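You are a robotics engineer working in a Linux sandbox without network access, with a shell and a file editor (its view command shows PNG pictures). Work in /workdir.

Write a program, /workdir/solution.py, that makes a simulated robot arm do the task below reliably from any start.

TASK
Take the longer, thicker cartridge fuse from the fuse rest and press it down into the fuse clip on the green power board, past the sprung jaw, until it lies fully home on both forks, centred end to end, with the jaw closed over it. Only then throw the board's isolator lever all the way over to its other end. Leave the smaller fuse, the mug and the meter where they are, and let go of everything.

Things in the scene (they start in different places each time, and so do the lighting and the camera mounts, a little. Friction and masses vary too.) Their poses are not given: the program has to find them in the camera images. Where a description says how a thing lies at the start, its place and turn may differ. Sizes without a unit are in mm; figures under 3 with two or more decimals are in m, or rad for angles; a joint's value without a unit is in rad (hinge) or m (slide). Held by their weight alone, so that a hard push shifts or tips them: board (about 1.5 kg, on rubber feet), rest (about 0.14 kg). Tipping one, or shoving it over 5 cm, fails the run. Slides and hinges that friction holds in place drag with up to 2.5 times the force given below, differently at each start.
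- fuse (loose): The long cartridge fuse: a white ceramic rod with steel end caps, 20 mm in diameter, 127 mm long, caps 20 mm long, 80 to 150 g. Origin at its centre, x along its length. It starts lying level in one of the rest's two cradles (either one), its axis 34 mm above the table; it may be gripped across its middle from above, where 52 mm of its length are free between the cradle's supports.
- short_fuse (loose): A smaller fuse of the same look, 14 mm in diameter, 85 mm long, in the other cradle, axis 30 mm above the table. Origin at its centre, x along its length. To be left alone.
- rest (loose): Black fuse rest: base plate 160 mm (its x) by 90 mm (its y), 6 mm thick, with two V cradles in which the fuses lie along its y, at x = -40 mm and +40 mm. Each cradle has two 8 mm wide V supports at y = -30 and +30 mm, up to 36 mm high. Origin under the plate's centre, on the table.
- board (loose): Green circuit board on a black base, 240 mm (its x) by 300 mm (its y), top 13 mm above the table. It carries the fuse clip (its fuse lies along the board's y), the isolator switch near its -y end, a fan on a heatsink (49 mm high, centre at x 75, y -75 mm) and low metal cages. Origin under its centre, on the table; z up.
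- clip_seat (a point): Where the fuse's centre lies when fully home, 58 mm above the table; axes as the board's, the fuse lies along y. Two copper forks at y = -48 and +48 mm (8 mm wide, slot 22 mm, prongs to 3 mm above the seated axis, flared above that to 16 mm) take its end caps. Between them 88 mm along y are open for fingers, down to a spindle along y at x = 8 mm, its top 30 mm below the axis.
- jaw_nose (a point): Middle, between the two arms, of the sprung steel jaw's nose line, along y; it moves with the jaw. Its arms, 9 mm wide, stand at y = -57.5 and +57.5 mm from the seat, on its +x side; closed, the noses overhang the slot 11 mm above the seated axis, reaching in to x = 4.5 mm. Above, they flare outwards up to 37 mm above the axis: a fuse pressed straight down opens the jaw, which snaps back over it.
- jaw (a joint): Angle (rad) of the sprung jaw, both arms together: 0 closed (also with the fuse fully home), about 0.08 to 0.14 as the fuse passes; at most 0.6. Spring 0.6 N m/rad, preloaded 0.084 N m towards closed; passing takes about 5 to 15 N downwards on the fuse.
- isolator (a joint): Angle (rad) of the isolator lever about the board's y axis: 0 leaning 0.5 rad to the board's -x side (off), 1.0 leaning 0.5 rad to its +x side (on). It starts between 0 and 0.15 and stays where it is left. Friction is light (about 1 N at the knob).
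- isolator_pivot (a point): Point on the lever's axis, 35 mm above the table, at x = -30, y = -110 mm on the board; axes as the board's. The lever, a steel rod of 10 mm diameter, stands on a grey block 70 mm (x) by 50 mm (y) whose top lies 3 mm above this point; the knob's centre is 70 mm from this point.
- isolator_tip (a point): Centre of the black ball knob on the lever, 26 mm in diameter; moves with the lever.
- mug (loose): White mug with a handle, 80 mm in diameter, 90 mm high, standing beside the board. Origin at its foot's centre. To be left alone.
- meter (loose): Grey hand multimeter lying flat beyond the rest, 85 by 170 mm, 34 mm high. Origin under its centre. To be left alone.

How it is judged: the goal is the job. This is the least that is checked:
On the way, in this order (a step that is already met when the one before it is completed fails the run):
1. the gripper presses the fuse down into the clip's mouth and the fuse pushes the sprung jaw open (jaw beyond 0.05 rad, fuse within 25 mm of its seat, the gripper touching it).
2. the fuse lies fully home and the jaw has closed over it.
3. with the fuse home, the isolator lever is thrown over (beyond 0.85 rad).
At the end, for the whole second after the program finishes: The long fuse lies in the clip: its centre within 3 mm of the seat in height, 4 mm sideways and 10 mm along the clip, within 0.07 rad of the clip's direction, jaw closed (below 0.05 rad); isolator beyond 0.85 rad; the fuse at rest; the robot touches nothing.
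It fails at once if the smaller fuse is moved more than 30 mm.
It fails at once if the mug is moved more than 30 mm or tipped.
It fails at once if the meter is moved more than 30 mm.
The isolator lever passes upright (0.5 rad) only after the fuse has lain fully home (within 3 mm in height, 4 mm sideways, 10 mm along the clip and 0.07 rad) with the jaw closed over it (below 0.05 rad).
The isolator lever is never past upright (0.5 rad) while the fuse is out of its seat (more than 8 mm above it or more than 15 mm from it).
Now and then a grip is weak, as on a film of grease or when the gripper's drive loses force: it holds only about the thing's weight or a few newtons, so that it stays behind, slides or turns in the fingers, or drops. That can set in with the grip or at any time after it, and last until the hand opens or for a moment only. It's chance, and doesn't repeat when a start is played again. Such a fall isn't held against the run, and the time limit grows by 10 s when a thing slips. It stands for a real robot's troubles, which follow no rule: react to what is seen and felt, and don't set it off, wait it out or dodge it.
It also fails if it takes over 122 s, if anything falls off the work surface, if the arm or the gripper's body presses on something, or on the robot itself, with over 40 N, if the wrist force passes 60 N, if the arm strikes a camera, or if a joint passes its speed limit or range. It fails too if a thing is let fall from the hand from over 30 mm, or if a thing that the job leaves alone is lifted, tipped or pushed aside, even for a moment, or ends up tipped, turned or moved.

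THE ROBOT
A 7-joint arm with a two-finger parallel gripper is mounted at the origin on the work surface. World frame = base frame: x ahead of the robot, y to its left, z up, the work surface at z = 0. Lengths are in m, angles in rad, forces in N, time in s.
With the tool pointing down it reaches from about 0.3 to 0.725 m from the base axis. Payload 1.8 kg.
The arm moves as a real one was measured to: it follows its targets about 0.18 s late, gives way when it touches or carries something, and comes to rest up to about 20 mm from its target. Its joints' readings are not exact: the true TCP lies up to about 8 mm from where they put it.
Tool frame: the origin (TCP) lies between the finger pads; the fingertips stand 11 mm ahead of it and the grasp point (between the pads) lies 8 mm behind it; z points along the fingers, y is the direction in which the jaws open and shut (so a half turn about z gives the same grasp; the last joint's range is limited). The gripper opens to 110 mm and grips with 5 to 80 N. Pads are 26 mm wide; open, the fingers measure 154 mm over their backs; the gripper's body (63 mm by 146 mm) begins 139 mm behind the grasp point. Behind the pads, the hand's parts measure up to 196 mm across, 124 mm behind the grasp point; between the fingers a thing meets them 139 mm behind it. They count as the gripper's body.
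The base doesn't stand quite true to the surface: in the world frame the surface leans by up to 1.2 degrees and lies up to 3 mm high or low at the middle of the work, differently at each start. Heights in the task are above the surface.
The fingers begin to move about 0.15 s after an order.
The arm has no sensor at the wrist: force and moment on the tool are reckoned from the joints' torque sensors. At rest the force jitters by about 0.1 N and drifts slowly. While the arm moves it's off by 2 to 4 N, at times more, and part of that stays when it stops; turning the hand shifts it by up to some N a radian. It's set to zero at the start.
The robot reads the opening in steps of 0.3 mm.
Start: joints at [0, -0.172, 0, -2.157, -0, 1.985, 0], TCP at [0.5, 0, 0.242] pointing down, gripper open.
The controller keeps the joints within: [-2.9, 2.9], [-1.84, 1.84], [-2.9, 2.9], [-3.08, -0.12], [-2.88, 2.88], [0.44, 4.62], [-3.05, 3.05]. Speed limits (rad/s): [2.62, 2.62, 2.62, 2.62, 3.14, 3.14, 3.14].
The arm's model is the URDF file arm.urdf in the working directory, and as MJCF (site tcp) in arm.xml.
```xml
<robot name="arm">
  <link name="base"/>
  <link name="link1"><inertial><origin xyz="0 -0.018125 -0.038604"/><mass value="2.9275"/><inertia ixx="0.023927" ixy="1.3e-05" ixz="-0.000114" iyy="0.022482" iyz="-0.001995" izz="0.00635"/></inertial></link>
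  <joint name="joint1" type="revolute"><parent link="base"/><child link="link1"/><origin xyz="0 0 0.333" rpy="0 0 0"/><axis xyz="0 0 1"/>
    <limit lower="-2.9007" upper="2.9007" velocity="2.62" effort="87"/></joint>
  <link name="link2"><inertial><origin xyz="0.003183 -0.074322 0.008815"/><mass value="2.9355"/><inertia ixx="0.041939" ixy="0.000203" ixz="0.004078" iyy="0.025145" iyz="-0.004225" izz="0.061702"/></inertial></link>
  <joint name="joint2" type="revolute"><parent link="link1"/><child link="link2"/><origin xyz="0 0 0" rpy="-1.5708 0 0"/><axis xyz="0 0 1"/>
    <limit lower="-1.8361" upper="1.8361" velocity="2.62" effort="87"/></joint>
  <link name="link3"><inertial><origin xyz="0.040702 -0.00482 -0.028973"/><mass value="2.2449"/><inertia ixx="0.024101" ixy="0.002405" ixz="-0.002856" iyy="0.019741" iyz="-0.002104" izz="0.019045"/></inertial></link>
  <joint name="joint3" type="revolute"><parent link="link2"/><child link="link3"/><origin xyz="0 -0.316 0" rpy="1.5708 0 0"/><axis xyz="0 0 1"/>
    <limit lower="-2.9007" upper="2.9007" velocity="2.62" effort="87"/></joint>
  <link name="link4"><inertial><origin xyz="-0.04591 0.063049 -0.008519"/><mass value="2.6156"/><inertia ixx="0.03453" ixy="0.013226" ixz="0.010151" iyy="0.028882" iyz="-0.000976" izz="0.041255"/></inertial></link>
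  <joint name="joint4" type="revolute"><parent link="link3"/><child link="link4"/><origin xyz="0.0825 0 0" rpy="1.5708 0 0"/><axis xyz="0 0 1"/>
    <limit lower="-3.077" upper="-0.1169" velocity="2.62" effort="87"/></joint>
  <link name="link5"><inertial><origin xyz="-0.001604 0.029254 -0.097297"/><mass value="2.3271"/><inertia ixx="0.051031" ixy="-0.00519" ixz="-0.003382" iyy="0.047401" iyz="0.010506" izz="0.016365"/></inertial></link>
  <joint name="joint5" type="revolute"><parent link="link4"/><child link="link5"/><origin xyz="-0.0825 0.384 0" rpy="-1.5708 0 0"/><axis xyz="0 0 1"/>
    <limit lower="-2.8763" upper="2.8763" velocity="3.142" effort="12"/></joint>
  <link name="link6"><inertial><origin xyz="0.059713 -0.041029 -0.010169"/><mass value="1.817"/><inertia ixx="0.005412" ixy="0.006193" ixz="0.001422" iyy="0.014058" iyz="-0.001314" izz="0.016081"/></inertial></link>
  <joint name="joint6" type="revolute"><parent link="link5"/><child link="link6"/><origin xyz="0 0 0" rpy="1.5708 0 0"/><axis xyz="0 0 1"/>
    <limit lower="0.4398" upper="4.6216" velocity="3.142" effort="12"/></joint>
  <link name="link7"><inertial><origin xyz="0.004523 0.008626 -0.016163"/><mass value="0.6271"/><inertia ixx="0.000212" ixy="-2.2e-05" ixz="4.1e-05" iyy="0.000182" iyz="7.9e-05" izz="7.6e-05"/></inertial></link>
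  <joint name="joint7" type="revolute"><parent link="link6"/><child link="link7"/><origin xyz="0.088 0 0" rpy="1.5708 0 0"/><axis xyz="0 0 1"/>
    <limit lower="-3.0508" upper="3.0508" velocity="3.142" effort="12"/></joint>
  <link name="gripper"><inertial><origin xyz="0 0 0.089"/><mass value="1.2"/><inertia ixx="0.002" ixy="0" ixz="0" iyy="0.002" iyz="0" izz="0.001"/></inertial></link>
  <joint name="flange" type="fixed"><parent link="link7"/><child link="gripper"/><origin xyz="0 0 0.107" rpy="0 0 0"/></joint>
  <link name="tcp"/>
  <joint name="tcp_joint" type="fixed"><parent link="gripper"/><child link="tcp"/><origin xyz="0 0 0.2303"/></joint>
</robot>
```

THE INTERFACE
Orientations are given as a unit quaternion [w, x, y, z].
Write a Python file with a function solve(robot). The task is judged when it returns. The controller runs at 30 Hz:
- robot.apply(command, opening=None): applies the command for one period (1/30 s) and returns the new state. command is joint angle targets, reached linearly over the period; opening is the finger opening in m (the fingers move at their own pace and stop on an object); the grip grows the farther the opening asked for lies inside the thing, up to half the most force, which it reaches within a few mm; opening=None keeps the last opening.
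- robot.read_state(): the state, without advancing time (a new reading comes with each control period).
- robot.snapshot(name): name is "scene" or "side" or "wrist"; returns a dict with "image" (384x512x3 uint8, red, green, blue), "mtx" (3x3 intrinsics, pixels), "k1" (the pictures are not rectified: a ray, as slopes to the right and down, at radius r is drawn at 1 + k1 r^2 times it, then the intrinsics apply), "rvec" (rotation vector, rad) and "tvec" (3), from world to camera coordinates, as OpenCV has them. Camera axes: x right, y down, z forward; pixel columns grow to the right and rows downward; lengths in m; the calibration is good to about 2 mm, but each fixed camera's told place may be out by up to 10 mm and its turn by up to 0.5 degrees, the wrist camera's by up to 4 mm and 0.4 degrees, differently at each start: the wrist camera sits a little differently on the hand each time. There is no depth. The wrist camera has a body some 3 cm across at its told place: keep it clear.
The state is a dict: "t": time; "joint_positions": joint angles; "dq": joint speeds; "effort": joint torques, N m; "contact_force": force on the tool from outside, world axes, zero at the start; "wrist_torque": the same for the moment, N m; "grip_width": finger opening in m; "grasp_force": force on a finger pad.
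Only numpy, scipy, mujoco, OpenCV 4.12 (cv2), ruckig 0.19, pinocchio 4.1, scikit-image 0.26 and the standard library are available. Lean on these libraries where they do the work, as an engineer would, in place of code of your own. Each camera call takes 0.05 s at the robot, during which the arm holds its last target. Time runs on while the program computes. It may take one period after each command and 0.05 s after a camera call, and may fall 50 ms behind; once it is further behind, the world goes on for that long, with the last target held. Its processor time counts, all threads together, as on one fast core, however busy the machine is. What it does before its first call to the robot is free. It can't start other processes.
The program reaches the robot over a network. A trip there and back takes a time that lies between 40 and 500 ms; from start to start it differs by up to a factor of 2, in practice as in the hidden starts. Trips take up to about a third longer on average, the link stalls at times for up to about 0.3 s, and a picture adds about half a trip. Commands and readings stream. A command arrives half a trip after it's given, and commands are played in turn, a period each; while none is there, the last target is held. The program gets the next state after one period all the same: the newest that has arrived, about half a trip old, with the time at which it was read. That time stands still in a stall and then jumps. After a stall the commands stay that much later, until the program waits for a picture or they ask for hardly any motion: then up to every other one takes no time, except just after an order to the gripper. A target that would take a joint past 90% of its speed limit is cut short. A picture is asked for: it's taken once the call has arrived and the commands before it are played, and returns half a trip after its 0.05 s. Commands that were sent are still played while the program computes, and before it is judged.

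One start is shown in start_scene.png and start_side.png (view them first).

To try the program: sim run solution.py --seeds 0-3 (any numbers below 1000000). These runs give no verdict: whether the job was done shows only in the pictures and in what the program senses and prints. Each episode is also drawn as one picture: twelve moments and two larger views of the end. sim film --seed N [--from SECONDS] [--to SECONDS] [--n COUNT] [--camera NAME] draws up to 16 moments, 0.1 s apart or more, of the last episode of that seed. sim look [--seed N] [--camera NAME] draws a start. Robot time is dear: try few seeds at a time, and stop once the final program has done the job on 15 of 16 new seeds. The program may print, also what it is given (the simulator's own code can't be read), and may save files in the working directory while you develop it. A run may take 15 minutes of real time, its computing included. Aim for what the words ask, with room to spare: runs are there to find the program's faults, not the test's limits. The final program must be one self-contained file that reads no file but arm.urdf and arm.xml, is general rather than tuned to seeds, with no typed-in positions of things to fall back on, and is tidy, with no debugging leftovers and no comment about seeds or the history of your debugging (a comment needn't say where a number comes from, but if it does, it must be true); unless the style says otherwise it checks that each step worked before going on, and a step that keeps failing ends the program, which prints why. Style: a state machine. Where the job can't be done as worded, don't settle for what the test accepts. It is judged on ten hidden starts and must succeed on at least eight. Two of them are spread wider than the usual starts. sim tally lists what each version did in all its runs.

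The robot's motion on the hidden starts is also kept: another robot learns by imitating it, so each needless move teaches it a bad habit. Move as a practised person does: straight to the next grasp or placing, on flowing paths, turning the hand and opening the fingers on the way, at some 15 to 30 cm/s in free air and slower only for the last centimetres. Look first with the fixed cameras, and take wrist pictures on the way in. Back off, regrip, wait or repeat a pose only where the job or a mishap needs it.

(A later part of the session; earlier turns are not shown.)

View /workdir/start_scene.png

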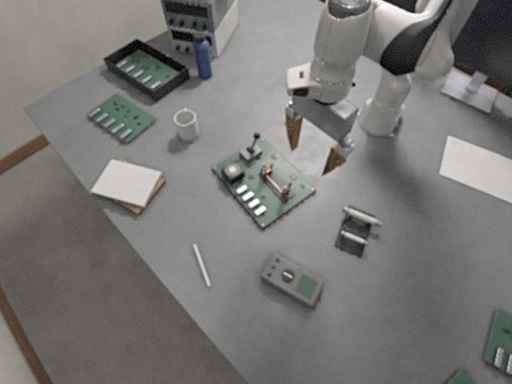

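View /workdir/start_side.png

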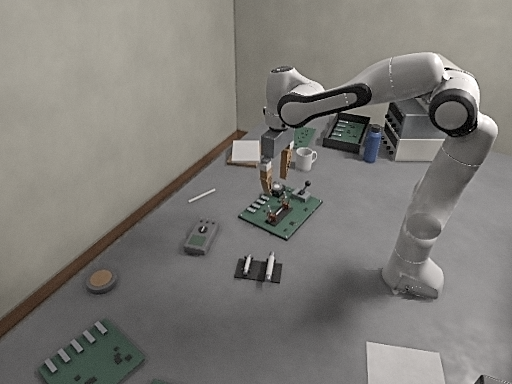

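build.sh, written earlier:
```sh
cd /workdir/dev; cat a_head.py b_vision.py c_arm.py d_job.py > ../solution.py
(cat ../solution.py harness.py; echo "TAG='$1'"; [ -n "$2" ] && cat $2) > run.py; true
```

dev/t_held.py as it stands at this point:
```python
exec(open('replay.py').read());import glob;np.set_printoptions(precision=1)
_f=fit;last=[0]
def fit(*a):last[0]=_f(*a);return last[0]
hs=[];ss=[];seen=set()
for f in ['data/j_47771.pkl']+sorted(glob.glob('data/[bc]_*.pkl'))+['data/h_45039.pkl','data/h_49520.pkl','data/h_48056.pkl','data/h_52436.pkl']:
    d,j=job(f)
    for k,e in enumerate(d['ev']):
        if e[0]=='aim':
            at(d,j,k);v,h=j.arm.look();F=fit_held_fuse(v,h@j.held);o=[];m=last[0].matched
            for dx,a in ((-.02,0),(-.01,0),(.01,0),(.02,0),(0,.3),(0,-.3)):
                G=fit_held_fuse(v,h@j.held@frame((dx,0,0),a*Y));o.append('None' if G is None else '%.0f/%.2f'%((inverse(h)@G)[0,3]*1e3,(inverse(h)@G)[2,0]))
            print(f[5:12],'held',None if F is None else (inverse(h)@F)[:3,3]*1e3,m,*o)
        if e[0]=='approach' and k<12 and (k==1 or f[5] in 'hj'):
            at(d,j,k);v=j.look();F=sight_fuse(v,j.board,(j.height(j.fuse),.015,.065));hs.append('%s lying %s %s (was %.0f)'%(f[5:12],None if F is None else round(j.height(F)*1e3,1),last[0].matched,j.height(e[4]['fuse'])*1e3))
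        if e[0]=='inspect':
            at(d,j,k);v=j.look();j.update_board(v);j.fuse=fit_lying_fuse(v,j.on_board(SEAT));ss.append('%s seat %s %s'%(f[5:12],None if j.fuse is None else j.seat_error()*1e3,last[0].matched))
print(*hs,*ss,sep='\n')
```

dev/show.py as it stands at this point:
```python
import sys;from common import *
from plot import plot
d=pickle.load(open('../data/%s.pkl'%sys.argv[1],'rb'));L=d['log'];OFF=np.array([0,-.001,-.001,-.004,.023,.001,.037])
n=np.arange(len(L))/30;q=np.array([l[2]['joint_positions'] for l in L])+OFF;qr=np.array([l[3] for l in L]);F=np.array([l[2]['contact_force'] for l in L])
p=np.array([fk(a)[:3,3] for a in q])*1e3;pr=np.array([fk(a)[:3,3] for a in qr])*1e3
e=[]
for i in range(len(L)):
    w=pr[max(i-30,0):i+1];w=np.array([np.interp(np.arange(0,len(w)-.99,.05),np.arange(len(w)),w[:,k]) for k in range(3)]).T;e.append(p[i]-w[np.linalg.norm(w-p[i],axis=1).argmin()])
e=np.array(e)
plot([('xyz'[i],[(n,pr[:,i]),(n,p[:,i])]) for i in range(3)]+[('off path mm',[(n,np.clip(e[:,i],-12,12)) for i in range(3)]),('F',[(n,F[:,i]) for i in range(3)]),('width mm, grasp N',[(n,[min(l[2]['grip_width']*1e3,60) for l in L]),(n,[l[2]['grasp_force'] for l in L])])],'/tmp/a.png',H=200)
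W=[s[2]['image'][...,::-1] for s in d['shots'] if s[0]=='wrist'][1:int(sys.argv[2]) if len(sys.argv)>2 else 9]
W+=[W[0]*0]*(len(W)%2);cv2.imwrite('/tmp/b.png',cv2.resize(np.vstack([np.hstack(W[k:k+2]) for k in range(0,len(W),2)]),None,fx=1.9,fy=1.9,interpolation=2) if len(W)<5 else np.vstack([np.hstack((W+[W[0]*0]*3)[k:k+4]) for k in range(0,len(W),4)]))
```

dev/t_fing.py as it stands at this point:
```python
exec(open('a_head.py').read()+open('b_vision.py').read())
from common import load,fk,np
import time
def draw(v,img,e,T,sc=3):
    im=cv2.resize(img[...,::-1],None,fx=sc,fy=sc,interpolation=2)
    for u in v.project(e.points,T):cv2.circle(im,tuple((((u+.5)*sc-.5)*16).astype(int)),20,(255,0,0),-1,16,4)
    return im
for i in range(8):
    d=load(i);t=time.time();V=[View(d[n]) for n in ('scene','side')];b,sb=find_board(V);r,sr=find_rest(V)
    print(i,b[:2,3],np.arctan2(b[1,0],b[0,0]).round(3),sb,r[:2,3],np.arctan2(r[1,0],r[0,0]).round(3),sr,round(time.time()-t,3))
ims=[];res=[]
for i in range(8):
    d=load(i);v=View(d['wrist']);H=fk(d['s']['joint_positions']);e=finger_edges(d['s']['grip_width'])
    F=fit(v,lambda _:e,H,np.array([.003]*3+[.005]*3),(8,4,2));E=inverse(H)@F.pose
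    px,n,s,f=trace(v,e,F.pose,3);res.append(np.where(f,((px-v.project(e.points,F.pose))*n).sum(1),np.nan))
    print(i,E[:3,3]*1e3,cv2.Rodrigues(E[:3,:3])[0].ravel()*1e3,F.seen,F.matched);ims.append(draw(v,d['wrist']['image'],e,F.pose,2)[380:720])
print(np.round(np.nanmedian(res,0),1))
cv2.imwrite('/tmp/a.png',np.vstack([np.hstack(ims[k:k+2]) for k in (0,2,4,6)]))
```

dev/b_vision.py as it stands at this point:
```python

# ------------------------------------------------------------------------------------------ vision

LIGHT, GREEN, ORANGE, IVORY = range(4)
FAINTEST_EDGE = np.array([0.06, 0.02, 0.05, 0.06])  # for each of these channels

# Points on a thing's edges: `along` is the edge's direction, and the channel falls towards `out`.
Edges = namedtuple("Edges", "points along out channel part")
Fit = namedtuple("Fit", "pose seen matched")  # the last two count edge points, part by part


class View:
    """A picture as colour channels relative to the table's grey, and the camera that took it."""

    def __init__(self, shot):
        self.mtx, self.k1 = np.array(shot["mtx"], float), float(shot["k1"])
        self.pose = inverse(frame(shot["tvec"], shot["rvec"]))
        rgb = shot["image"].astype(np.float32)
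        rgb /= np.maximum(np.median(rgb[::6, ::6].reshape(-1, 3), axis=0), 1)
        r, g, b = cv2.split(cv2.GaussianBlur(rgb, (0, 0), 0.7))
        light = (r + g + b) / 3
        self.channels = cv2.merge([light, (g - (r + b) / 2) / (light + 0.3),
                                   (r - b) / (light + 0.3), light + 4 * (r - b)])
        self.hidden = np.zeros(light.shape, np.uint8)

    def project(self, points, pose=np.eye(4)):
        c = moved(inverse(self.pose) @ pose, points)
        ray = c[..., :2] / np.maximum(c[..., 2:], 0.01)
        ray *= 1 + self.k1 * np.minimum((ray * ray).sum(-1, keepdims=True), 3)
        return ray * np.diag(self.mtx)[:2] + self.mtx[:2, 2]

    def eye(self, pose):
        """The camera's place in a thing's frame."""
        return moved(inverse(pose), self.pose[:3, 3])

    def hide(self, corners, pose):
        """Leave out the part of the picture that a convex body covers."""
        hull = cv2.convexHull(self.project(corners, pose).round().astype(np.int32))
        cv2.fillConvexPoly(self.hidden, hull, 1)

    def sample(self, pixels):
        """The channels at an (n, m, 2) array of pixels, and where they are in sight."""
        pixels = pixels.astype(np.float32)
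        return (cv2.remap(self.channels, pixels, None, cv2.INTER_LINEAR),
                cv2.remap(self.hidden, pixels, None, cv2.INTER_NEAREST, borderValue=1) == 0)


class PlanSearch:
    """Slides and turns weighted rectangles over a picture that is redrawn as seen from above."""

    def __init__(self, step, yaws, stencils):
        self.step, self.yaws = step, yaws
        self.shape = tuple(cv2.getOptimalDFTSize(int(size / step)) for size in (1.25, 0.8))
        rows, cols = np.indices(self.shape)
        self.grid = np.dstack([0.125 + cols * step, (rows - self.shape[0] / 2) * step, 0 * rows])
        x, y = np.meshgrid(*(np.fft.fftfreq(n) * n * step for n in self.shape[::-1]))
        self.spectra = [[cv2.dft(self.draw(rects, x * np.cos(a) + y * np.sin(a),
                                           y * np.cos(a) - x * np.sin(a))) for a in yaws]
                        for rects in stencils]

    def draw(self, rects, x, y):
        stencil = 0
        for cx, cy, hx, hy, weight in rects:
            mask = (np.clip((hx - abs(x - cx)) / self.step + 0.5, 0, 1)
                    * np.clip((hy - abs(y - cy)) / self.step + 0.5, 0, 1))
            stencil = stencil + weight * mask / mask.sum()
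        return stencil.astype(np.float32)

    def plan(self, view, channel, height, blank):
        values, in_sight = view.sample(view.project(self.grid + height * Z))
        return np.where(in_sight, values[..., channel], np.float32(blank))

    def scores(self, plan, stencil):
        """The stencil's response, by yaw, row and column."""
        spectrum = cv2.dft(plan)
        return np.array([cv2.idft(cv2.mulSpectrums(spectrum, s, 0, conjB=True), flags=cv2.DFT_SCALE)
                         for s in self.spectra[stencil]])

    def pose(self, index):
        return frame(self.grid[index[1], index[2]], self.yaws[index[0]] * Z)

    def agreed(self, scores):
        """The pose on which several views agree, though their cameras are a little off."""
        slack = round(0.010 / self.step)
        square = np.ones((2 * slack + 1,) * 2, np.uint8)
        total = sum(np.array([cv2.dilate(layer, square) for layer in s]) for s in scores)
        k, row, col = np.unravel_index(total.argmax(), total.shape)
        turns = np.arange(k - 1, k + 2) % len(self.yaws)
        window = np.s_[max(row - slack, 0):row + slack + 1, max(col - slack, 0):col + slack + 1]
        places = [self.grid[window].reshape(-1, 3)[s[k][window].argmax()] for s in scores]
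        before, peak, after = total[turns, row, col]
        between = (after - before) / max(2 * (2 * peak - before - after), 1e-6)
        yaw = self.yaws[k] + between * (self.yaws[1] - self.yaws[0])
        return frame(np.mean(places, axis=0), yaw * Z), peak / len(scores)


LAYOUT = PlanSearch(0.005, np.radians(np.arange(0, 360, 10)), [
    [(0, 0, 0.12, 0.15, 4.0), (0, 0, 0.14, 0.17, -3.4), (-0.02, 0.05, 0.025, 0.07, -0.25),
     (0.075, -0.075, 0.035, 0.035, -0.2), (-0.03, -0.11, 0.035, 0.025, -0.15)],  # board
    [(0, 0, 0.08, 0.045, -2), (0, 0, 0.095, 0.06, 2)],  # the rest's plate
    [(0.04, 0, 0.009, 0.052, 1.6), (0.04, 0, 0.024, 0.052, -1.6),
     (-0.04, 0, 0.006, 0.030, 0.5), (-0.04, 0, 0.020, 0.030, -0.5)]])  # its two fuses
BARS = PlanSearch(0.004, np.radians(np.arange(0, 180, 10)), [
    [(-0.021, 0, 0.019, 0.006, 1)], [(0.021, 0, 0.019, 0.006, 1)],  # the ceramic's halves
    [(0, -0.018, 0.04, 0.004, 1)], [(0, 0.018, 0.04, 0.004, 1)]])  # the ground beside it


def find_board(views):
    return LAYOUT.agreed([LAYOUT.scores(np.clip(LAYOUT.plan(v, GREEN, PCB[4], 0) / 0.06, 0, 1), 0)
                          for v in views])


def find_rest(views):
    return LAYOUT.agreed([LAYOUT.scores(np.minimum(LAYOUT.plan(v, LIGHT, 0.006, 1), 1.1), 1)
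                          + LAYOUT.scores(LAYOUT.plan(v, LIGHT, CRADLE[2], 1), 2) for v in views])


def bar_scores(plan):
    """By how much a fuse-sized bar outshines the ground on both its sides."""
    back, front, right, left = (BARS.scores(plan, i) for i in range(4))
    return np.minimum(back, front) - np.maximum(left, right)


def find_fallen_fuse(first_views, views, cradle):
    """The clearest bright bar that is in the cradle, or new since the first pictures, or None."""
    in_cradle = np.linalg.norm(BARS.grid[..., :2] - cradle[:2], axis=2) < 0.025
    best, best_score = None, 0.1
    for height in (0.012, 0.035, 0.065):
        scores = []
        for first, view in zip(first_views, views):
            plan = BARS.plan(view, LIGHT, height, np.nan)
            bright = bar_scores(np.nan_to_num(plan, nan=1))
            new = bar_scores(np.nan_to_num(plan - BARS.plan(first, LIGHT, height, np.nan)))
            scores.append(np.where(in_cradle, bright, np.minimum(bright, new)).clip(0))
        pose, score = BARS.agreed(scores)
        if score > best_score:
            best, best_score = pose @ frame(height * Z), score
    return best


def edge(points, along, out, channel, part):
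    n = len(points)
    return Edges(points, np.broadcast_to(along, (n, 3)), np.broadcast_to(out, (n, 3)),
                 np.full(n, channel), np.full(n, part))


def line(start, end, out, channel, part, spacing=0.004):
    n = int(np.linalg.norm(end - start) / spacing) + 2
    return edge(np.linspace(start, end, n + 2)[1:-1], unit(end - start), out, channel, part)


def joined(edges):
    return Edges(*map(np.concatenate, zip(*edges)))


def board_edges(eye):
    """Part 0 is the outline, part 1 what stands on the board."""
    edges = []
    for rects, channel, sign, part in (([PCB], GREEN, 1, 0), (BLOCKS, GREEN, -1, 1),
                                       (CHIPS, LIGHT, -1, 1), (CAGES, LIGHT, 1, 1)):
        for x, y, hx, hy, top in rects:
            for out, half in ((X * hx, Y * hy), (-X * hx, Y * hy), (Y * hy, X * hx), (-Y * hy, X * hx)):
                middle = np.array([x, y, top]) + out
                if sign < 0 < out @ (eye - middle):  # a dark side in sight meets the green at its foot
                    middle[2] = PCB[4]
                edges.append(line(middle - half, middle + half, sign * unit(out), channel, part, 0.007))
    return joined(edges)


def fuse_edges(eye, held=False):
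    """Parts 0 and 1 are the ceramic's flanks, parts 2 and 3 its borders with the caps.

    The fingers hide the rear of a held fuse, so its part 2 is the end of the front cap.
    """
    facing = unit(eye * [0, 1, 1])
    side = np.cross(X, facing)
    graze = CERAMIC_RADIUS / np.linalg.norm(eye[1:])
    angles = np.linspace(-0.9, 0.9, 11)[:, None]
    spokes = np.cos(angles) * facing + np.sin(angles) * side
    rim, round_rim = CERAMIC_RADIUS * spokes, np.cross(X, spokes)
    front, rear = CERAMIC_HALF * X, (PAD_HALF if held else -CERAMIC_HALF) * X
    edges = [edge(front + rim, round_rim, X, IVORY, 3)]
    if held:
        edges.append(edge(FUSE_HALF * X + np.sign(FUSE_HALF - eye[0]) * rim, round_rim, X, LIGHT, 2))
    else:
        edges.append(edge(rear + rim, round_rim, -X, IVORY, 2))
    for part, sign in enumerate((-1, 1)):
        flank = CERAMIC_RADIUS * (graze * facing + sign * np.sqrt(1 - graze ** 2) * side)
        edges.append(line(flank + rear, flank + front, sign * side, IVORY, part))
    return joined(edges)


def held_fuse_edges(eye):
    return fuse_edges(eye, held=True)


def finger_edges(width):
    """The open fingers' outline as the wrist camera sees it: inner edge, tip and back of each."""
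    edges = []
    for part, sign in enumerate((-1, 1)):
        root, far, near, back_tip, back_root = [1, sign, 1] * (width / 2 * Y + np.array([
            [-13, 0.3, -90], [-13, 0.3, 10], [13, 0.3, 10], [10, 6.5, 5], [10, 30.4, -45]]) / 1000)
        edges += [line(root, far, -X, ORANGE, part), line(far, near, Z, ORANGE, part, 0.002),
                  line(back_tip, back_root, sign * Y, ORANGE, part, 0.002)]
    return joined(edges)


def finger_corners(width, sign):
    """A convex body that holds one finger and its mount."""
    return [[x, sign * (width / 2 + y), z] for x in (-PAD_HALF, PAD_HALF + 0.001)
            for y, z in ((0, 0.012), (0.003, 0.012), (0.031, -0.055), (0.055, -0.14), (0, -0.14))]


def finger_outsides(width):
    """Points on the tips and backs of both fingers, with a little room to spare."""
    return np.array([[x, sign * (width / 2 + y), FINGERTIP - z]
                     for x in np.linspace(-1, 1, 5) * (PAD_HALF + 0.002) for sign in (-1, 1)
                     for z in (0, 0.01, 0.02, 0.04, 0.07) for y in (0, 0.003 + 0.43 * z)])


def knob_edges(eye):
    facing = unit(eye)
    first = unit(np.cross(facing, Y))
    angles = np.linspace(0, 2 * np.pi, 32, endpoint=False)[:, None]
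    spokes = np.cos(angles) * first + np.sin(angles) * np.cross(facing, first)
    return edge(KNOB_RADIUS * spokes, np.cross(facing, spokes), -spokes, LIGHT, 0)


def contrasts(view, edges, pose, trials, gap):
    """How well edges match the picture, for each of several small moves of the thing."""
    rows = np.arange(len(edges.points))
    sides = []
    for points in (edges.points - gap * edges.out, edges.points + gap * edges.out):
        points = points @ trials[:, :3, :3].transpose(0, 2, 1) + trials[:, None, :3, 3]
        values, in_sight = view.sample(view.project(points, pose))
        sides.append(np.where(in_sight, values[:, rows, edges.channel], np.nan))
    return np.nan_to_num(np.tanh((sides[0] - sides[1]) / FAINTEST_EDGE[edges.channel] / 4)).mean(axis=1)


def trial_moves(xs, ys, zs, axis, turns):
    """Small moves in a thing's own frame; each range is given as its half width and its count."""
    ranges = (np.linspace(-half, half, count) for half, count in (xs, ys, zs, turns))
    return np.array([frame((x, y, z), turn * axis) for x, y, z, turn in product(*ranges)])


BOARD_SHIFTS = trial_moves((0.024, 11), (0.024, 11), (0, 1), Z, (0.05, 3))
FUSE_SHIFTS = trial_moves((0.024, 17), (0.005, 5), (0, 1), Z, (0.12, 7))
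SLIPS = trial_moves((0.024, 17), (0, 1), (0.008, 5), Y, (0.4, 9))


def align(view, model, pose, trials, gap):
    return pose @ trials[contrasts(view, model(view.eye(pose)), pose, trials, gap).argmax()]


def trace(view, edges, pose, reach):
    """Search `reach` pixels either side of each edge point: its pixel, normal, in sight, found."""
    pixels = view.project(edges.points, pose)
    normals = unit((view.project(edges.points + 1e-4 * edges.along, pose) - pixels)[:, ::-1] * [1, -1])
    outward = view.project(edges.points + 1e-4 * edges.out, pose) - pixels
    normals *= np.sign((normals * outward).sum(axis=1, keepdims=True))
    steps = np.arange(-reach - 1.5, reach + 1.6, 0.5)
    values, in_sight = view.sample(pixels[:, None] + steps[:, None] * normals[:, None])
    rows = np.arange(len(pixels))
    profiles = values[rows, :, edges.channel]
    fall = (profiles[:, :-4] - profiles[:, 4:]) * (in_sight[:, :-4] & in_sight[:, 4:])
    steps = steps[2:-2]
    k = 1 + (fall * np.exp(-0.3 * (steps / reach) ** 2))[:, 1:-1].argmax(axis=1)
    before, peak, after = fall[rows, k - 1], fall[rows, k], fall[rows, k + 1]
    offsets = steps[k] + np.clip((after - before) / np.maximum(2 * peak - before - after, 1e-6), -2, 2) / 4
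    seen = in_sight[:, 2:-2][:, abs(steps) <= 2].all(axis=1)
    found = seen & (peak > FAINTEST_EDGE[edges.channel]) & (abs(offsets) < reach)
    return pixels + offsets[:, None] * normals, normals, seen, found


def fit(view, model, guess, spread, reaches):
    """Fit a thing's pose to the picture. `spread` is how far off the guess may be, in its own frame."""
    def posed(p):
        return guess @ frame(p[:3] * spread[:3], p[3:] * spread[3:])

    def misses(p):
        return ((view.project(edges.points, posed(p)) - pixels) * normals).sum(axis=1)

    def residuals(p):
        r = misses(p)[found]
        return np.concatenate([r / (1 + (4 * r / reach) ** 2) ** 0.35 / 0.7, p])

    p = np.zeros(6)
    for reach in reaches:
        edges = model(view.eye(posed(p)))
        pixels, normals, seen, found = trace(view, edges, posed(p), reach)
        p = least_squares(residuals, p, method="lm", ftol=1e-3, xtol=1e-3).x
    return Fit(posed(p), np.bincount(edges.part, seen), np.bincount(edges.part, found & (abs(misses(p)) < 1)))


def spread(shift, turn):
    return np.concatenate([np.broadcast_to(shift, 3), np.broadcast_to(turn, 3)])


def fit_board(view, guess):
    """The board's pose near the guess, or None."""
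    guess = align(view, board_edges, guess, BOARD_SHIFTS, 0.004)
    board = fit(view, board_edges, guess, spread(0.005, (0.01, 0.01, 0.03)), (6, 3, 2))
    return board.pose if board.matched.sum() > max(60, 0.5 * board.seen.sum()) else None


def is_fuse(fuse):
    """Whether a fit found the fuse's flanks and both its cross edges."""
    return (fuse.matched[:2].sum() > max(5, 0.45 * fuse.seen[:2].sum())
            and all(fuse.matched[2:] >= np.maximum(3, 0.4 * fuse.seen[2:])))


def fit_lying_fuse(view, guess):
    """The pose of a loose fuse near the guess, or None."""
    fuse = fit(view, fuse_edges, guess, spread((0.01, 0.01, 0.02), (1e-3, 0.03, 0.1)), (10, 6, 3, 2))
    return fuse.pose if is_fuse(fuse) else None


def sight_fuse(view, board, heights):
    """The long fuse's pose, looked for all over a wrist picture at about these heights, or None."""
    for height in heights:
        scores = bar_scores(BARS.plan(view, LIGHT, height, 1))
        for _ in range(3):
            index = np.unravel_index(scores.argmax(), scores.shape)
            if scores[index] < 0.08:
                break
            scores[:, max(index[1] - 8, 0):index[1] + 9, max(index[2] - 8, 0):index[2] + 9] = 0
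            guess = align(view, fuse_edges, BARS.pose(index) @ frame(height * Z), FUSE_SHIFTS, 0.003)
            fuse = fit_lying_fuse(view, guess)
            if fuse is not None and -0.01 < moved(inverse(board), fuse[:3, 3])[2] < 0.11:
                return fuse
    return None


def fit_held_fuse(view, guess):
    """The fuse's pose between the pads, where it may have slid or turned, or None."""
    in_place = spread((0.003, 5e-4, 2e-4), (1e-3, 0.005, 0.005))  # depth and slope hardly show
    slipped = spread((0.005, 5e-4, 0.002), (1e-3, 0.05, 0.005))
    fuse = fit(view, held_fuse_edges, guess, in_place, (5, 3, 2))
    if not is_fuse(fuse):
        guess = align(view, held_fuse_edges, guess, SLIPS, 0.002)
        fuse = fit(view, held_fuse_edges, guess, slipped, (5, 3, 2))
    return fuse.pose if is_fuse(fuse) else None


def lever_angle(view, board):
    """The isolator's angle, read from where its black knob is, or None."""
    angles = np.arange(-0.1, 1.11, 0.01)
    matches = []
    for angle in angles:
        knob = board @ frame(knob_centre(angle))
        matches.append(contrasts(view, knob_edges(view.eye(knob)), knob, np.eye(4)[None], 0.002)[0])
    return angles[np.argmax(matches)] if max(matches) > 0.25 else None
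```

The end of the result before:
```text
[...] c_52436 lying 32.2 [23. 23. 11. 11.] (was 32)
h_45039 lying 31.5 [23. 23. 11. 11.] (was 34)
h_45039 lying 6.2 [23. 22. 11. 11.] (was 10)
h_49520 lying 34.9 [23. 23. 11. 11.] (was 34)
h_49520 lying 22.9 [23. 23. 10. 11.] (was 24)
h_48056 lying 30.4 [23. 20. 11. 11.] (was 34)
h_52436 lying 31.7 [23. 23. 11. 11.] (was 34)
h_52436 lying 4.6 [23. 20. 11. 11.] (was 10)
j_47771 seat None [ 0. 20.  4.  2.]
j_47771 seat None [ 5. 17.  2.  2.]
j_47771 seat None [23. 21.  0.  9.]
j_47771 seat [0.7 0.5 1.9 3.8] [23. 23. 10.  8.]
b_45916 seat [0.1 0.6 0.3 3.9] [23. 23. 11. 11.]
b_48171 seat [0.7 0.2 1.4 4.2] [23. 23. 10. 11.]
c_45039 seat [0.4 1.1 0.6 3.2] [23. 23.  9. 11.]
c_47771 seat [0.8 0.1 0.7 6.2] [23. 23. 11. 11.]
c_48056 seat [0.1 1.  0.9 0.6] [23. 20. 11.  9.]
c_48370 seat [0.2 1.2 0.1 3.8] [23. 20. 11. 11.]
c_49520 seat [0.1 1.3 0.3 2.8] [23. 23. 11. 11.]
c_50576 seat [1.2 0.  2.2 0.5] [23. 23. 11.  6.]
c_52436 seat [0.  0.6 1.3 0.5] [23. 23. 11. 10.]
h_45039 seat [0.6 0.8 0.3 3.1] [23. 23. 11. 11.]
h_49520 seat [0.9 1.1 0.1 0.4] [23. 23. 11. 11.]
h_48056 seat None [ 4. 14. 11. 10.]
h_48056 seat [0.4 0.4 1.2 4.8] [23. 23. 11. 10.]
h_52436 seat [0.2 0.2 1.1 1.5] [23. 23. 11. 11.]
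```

```bash
cd /workdir/dev; cat > t_x.py <<'E'
exec(open('replay.py').read())
d,j=job('data/h_48056.pkl');img=at(d,j,6);v=j.look();j.update_board(v);F=fit(v,fuse_edges,j.on_board(SEAT),spread((0.01,0.01,0.02),(1e-3,0.03,0.1)),(10,6,3,2))
a=draw(v,img,fuse_edges,F.pose,6)[200:1300,1250:1750];c=cv2.resize(cv2.cvtColor(np.clip(v.channels[...,3]*90,0,255).astype('u1'),8),None,fx=6,fy=6,interpolation=2)[200:1300,1250:1750]
cv2.imwrite('/tmp/a.png',np.hstack([a,c]));j.fuse=sight_fuse(v,j.board,(.07,.025));print(j.fuse is not None and j.seat_error()*1e3)
E
python t_x.py
```

View /tmp/a.png

```text
[ 0.   4.1 11.1  4.2]
```

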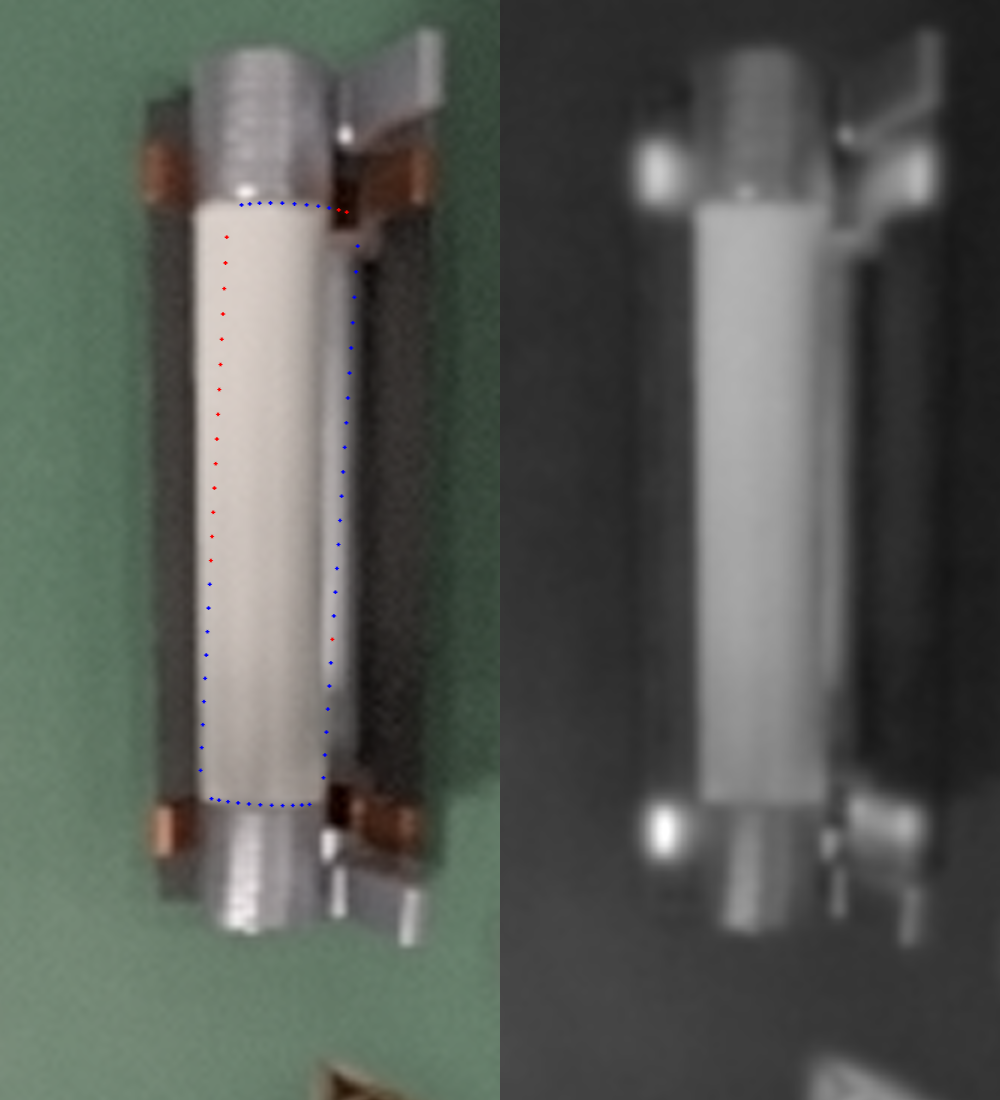

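```bash
cd /workdir/dev; python - <<'E'
s=open('b_vision.py').read()
s=s.replace('''            guess = align(view, fuse_edges, BARS.pose(index) @ frame(height * Z), FUSE_SHIFTS, 0.003)
            fuse = fit_lying_fuse(view, guess)''','''            fuse = fit_lying_fuse(view, BARS.pose(index) @ frame(height * Z))''')
s=s.replace('''    fuse = fit(view, fuse_edges, guess, spread((0.01, 0.01, 0.02), (1e-3, 0.03, 0.1)), (10, 6, 3, 2))''','''    guess = align(view, fuse_edges, guess, FUSE_SHIFTS, 0.003)
    fuse = fit(view, fuse_edges, guess, spread((0.01, 0.01, 0.02), (1e-3, 0.03, 0.1)), (6, 3, 2))''')
s=s.replace("(0.024, 17), (0.005, 5), (0, 1), Z, (0.12, 7)","(0.024, 17), (0.0075, 7), (0, 1), Z, (0.12, 7)")
s=s.replace("edges.append(edge(FUSE_HALF * X + np.sign(FUSE_HALF - eye[0]) * rim, round_rim, X, LIGHT, 2))","edges.append(edge(FUSE_HALF * X + CERAMIC_RADIUS * np.sin(angles) * side, side, X, LIGHT, 2))")
s=s.replace("    return Fit(posed(p), np.bincount(edges.part, seen), np.bincount(edges.part, found & (abs(misses(p)) < 1)))","    matched = found & (abs(misses(p)) < 1.3)\n    return Fit(posed(p), np.bincount(edges.part, seen), np.bincount(edges.part, matched))")
open('b_vision.py','w').write(s)
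E
sh build.sh k; OMP_NUM_THREADS=1 python t_held.py | grep -v "^j_47771 lying" | cut -c1-100
```

```text
j_47771 held [-0.2  0.2 -6.6] [ 9.  7. 10. 11.] -0/-0.06 None -0/-0.06 None -0/-0.08 1/-0.15
j_47771 held [-0.2 -0.1  1.3] [ 9.  8. 11. 11.] -0/-0.00 -0/0.03 -0/-0.00 -0/0.03 -0/-0.00 0/0.05
j_47771 held [ 0.2  0.2 -2. ] [ 9.  8. 11. 11.] 0/0.03 0/0.06 0/0.03 0/0.06 0/0.02 0/0.05
b_45916 held [ 0.7 -0.3 -6.2] [ 9.  8. 11. 11.] 1/-0.08 1/-0.11 1/-0.08 1/-0.11 1/-0.06 1/-0.10
b_48171 held [ 0.3 -0.3 -6.5] [ 9.  8.  8. 11.] None 1/-0.14 None 1/-0.14 0/0.03 2/-0.14
c_45039 held [ 0.2 -0.  -6.4] [ 9.  7. 11. 11.] 1/-0.03 1/-0.12 1/-0.03 1/-0.12 1/-0.09 1/-0.08
c_47771 held [ 2.2 -0.8 -6.6] [ 9.  8.  7. 11.] 3/-0.13 3/-0.11 3/-0.13 24/-0.00 3/-0.11 4/-0.15
c_48056 held [ 0.4 -0.5 -6.6] [ 7.  8.  8. 11.] None None None None 1/-0.07 None
c_48370 held [ 4.7 -0.2 -5.5] [ 6.  9. 10. 11.] 4/-0.19 3/-0.15 4/-0.19 3/-0.15 3/-0.07 4/-0.22
c_49520 held [-0.1 -0.2 -6.7] [ 9.  7. 11. 11.] 1/-0.05 3/-0.23 1/-0.05 3/-0.23 1/-0.10 1/-0.16
c_50576 held [ 0.7 -0.3 -6.5] [ 9.  8.  9. 11.] None None None None None 0/0.04
c_52436 held [ 0.   0.  -6.4] [ 9.  8. 11. 11.] 1/-0.09 1/-0.16 1/-0.09 1/-0.16 1/-0.12 1/-0.15
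h_45039 held [0.6 0.1 3.4] [ 9.  8. 11. 11.] 1/-0.11 1/-0.08 1/-0.11 1/-0.08 1/-0.11 1/-0.08
h_49520 held [ 0.2 -0.4 -6.7] [ 9.  8. 11. 11.] 2/-0.14 2/-0.13 2/-0.14 2/-0.13 1/-0.11 2/-0.17
h_49520 held [-0.6 -0.2  2.9] [ 9.  8. 11. 11.] -0/-0.07 -0/-0.05 -0/-0.07 -0/-0.05 -0/-0.07 -0/-0.0
h_48056 held [-0.5  0.4 -6.5] [ 8.  7. 11. 10.] None None None None -1/0.02 -1/-0.05
h_52436 held [1.  0.2 3. ] [ 9.  9. 11. 10.] 2/-0.06 2/-0.08 2/-0.06 2/-0.08 2/-0.12 2/-0.11
b_45916 lying 33.3 [23. 19. 11. 11.] (was 33)
b_48171 lying 34.9 [23. 23. 10. 11.] (was 35)
c_45039 lying 31.7 [23. 23. 11. 11.] (was 33)
c_47771 lying 27.8 [23. 23. 11. 11.] (was 24)
c_48056 lying 30.4 [23. 21. 11. 11.] (was 25)
c_48370 lying 31.2 [23. 22. 10. 11.] (was 24)
c_49520 lying 33.8 [23. 23. 11. 11.] (was 34)
c_49875 lying 31.2 [23. 23. 11. 11.] (was 34)
c_50576 lying 34.9 [23. 23. 11. 11.] (was 34)
c_52436 lying 32.3 [23. 23. 11. 11.] (was 32)
h_45039 lying 31.6 [23. 23. 11. 11.] (was 34)
h_45039 lying 6.6 [23. 23. 11. 11.] (was 10)
h_49520 lying 34.8 [23. 23. 11. 11.] (was 34)
h_49520 lying 23.0 [23. 23. 10. 11.] (was 24)
h_48056 lying 30.3 [23. 21. 11. 11.] (was 34)
h_52436 lying 31.7 [23. 23. 11. 11.] (was 34)
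h_52436 lying 4.6 [23. 23. 11. 11.] (was 10)
j_47771 seat [ 20.1   6.7  12.8 235.1] [22. 21. 11. 11.]
j_47771 seat [ 20.1   6.6  13.7 230.4] [21. 21. 11. 11.]
j_47771 seat [18.1  0.2  0.2  8.9] [21. 22.  6. 11.]
j_47771 seat [0.7 0.5 1.8 5.6] [23. 23. 11.  9.]
b_45916 seat [0.1 0.6 0.3 3.7] [23. 23. 11. 11.]
b_48171 seat [0.7 0.2 1.4 4.2] [23. 23. 10. 11.]
c_45039 seat [0.4 1.1 0.6 3.2] [23. 23.  9. 11.]
c_47771 seat [0.8 0.1 0.7 5.9] [23. 23. 11. 11.]
c_48056 seat [0.1 1.  0.8 0.4] [23. 22. 11. 11.]
c_48370 seat [0.2 1.2 0.1 3.7] [23. 23. 11. 11.]
c_49520 seat [0.1 1.3 0.2 2.7] [23. 23. 11. 11.]
c_50576 seat [1.2 0.  2.3 1. ] [23. 23. 11.  9.]
c_52436 seat [0.1 0.6 1.5 0.1] [23. 23. 11. 10.]
h_45039 seat [0.6 0.8 0.3 4.5] [23. 23. 11. 11.]
h_49520 seat [0.9 1.1 0.1 0. ] [23. 23. 11. 11.]
h_48056 seat [ 0.   4.1 11.1  1. ] [23.  4. 11. 10.]
h_48056 seat [0.4 0.4 1.2 4.8] [23. 23. 11. 10.]
h_52436 seat [0.2 0.2 1.1 1.7] [23. 23. 11. 11.]
```

```bash
cd /workdir/dev; python - <<'E'
s=open('b_vision.py').read()
s=s.replace("        edges.append(edge(FUSE_HALF * X + CERAMIC_RADIUS * np.sin(angles) * side, side, X, LIGHT, 2))","        outermost = np.sign(FUSE_HALF - eye[0]) * rim\n        edges.append(edge((FUSE_HALF + 0.0003) * X + outermost, round_rim, X, LIGHT, 2))")
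open('b_vision.py','w').write(s)
E
sh build.sh k; OMP_NUM_THREADS=1 python t_held.py | grep held | cut -c1-110
```

```text
j_47771 held [-0.3  0.2 -6.6] [ 9.  7.  6. 11.] -2/-0.00 -2/-0.00 -2/-0.00 -2/-0.00 -1/-0.03 -1/-0.03
j_47771 held [-0.5 -0.2  1.3] [ 9.  8. 11. 11.] -1/0.08 -1/0.05 -1/0.08 -1/0.04 -0/0.29 -1/0.05
j_47771 held [-0.4  0.1 -1.7] [ 9.  8. 11. 11.] -0/0.11 -0/0.09 -0/0.11 -0/0.04 -0/0.29 -0/0.08
b_45916 held [ 0.4 -0.3 -6.1] [ 9.  8. 10. 11.] -0/-0.02 1/0.06 -0/-0.02 0/0.00 0/-0.00 0/0.00
b_48171 held [-0.3 -0.3 -7.7] [ 9.  7.  9. 11.] -1/0.03 -1/0.05 -1/0.03 None -2/0.29 -0/0.06
c_45039 held [-0.2 -0.1 -6.4] [ 9.  7. 10. 11.] -0/0.01 -1/-0.02 -0/0.01 -1/-0.04 -0/-0.00 -1/-0.02
c_47771 held [ 1.8 -0.8 -6.6] [ 9.  8.  9. 11.] 2/-0.06 2/-0.04 2/-0.06 23/-0.00 2/-0.04 2/-0.04
c_48056 held [-0.1 -0.4 -6.6] [ 7.  7.  9. 10.] -0/0.04 0/0.05 -0/0.04 6/-0.26 None -1/0.00
c_48370 held [  1.3  -0.2 -10.9] [ 8.  7. 10. 11.] 1/-0.06 1/-0.06 1/-0.06 1/-0.08 2/-0.01 1/-0.02
c_49520 held [-0.3 -0.3 -6.7] [ 9.  7. 10. 11.] -0/0.00 -1/-0.03 -0/0.00 -1/-0.05 -0/-0.00 -1/-0.03
c_50576 held [ 0.  -0.2 -9.9] [ 9.  7.  7. 11.] -1/0.06 -0/0.08 -1/0.06 None -1/0.29 -1/0.06
c_52436 held [-0.4 -0.  -6.4] [ 9.  7. 11. 11.] -0/0.01 -1/-0.01 -0/0.01 -0/-0.01 -0/0.02 -0/0.00
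h_45039 held [0.3 0.1 3.4] [ 9.  8. 11. 11.] 1/0.08 -0/-0.02 1/0.08 -0/0.01 -0/0.01 -0/-0.02
h_49520 held [ 0.1 -0.4 -6.7] [ 9.  8. 10. 11.] 0/-0.00 -0/-0.03 0/-0.00 -0/-0.05 0/0.01 -0/-0.04
h_49520 held [-1.1 -0.3  3. ] [ 9.  8. 11. 11.] -1/0.06 -2/-0.01 -1/0.06 -1/0.01 -1/-0.01 -2/-0.02
h_48056 held [-2.  -0.5 -0.1] [ 8.  7.  9. 10.] -2/0.04 -2/0.06 -2/0.04 None -2/0.02 -2/0.06
h_52436 held [0.6 0.2 3. ] [ 9.  9. 11. 11.] 1/-0.01 0/-0.04 1/-0.01 0/-0.04 0/-0.04 0/-0.05
```

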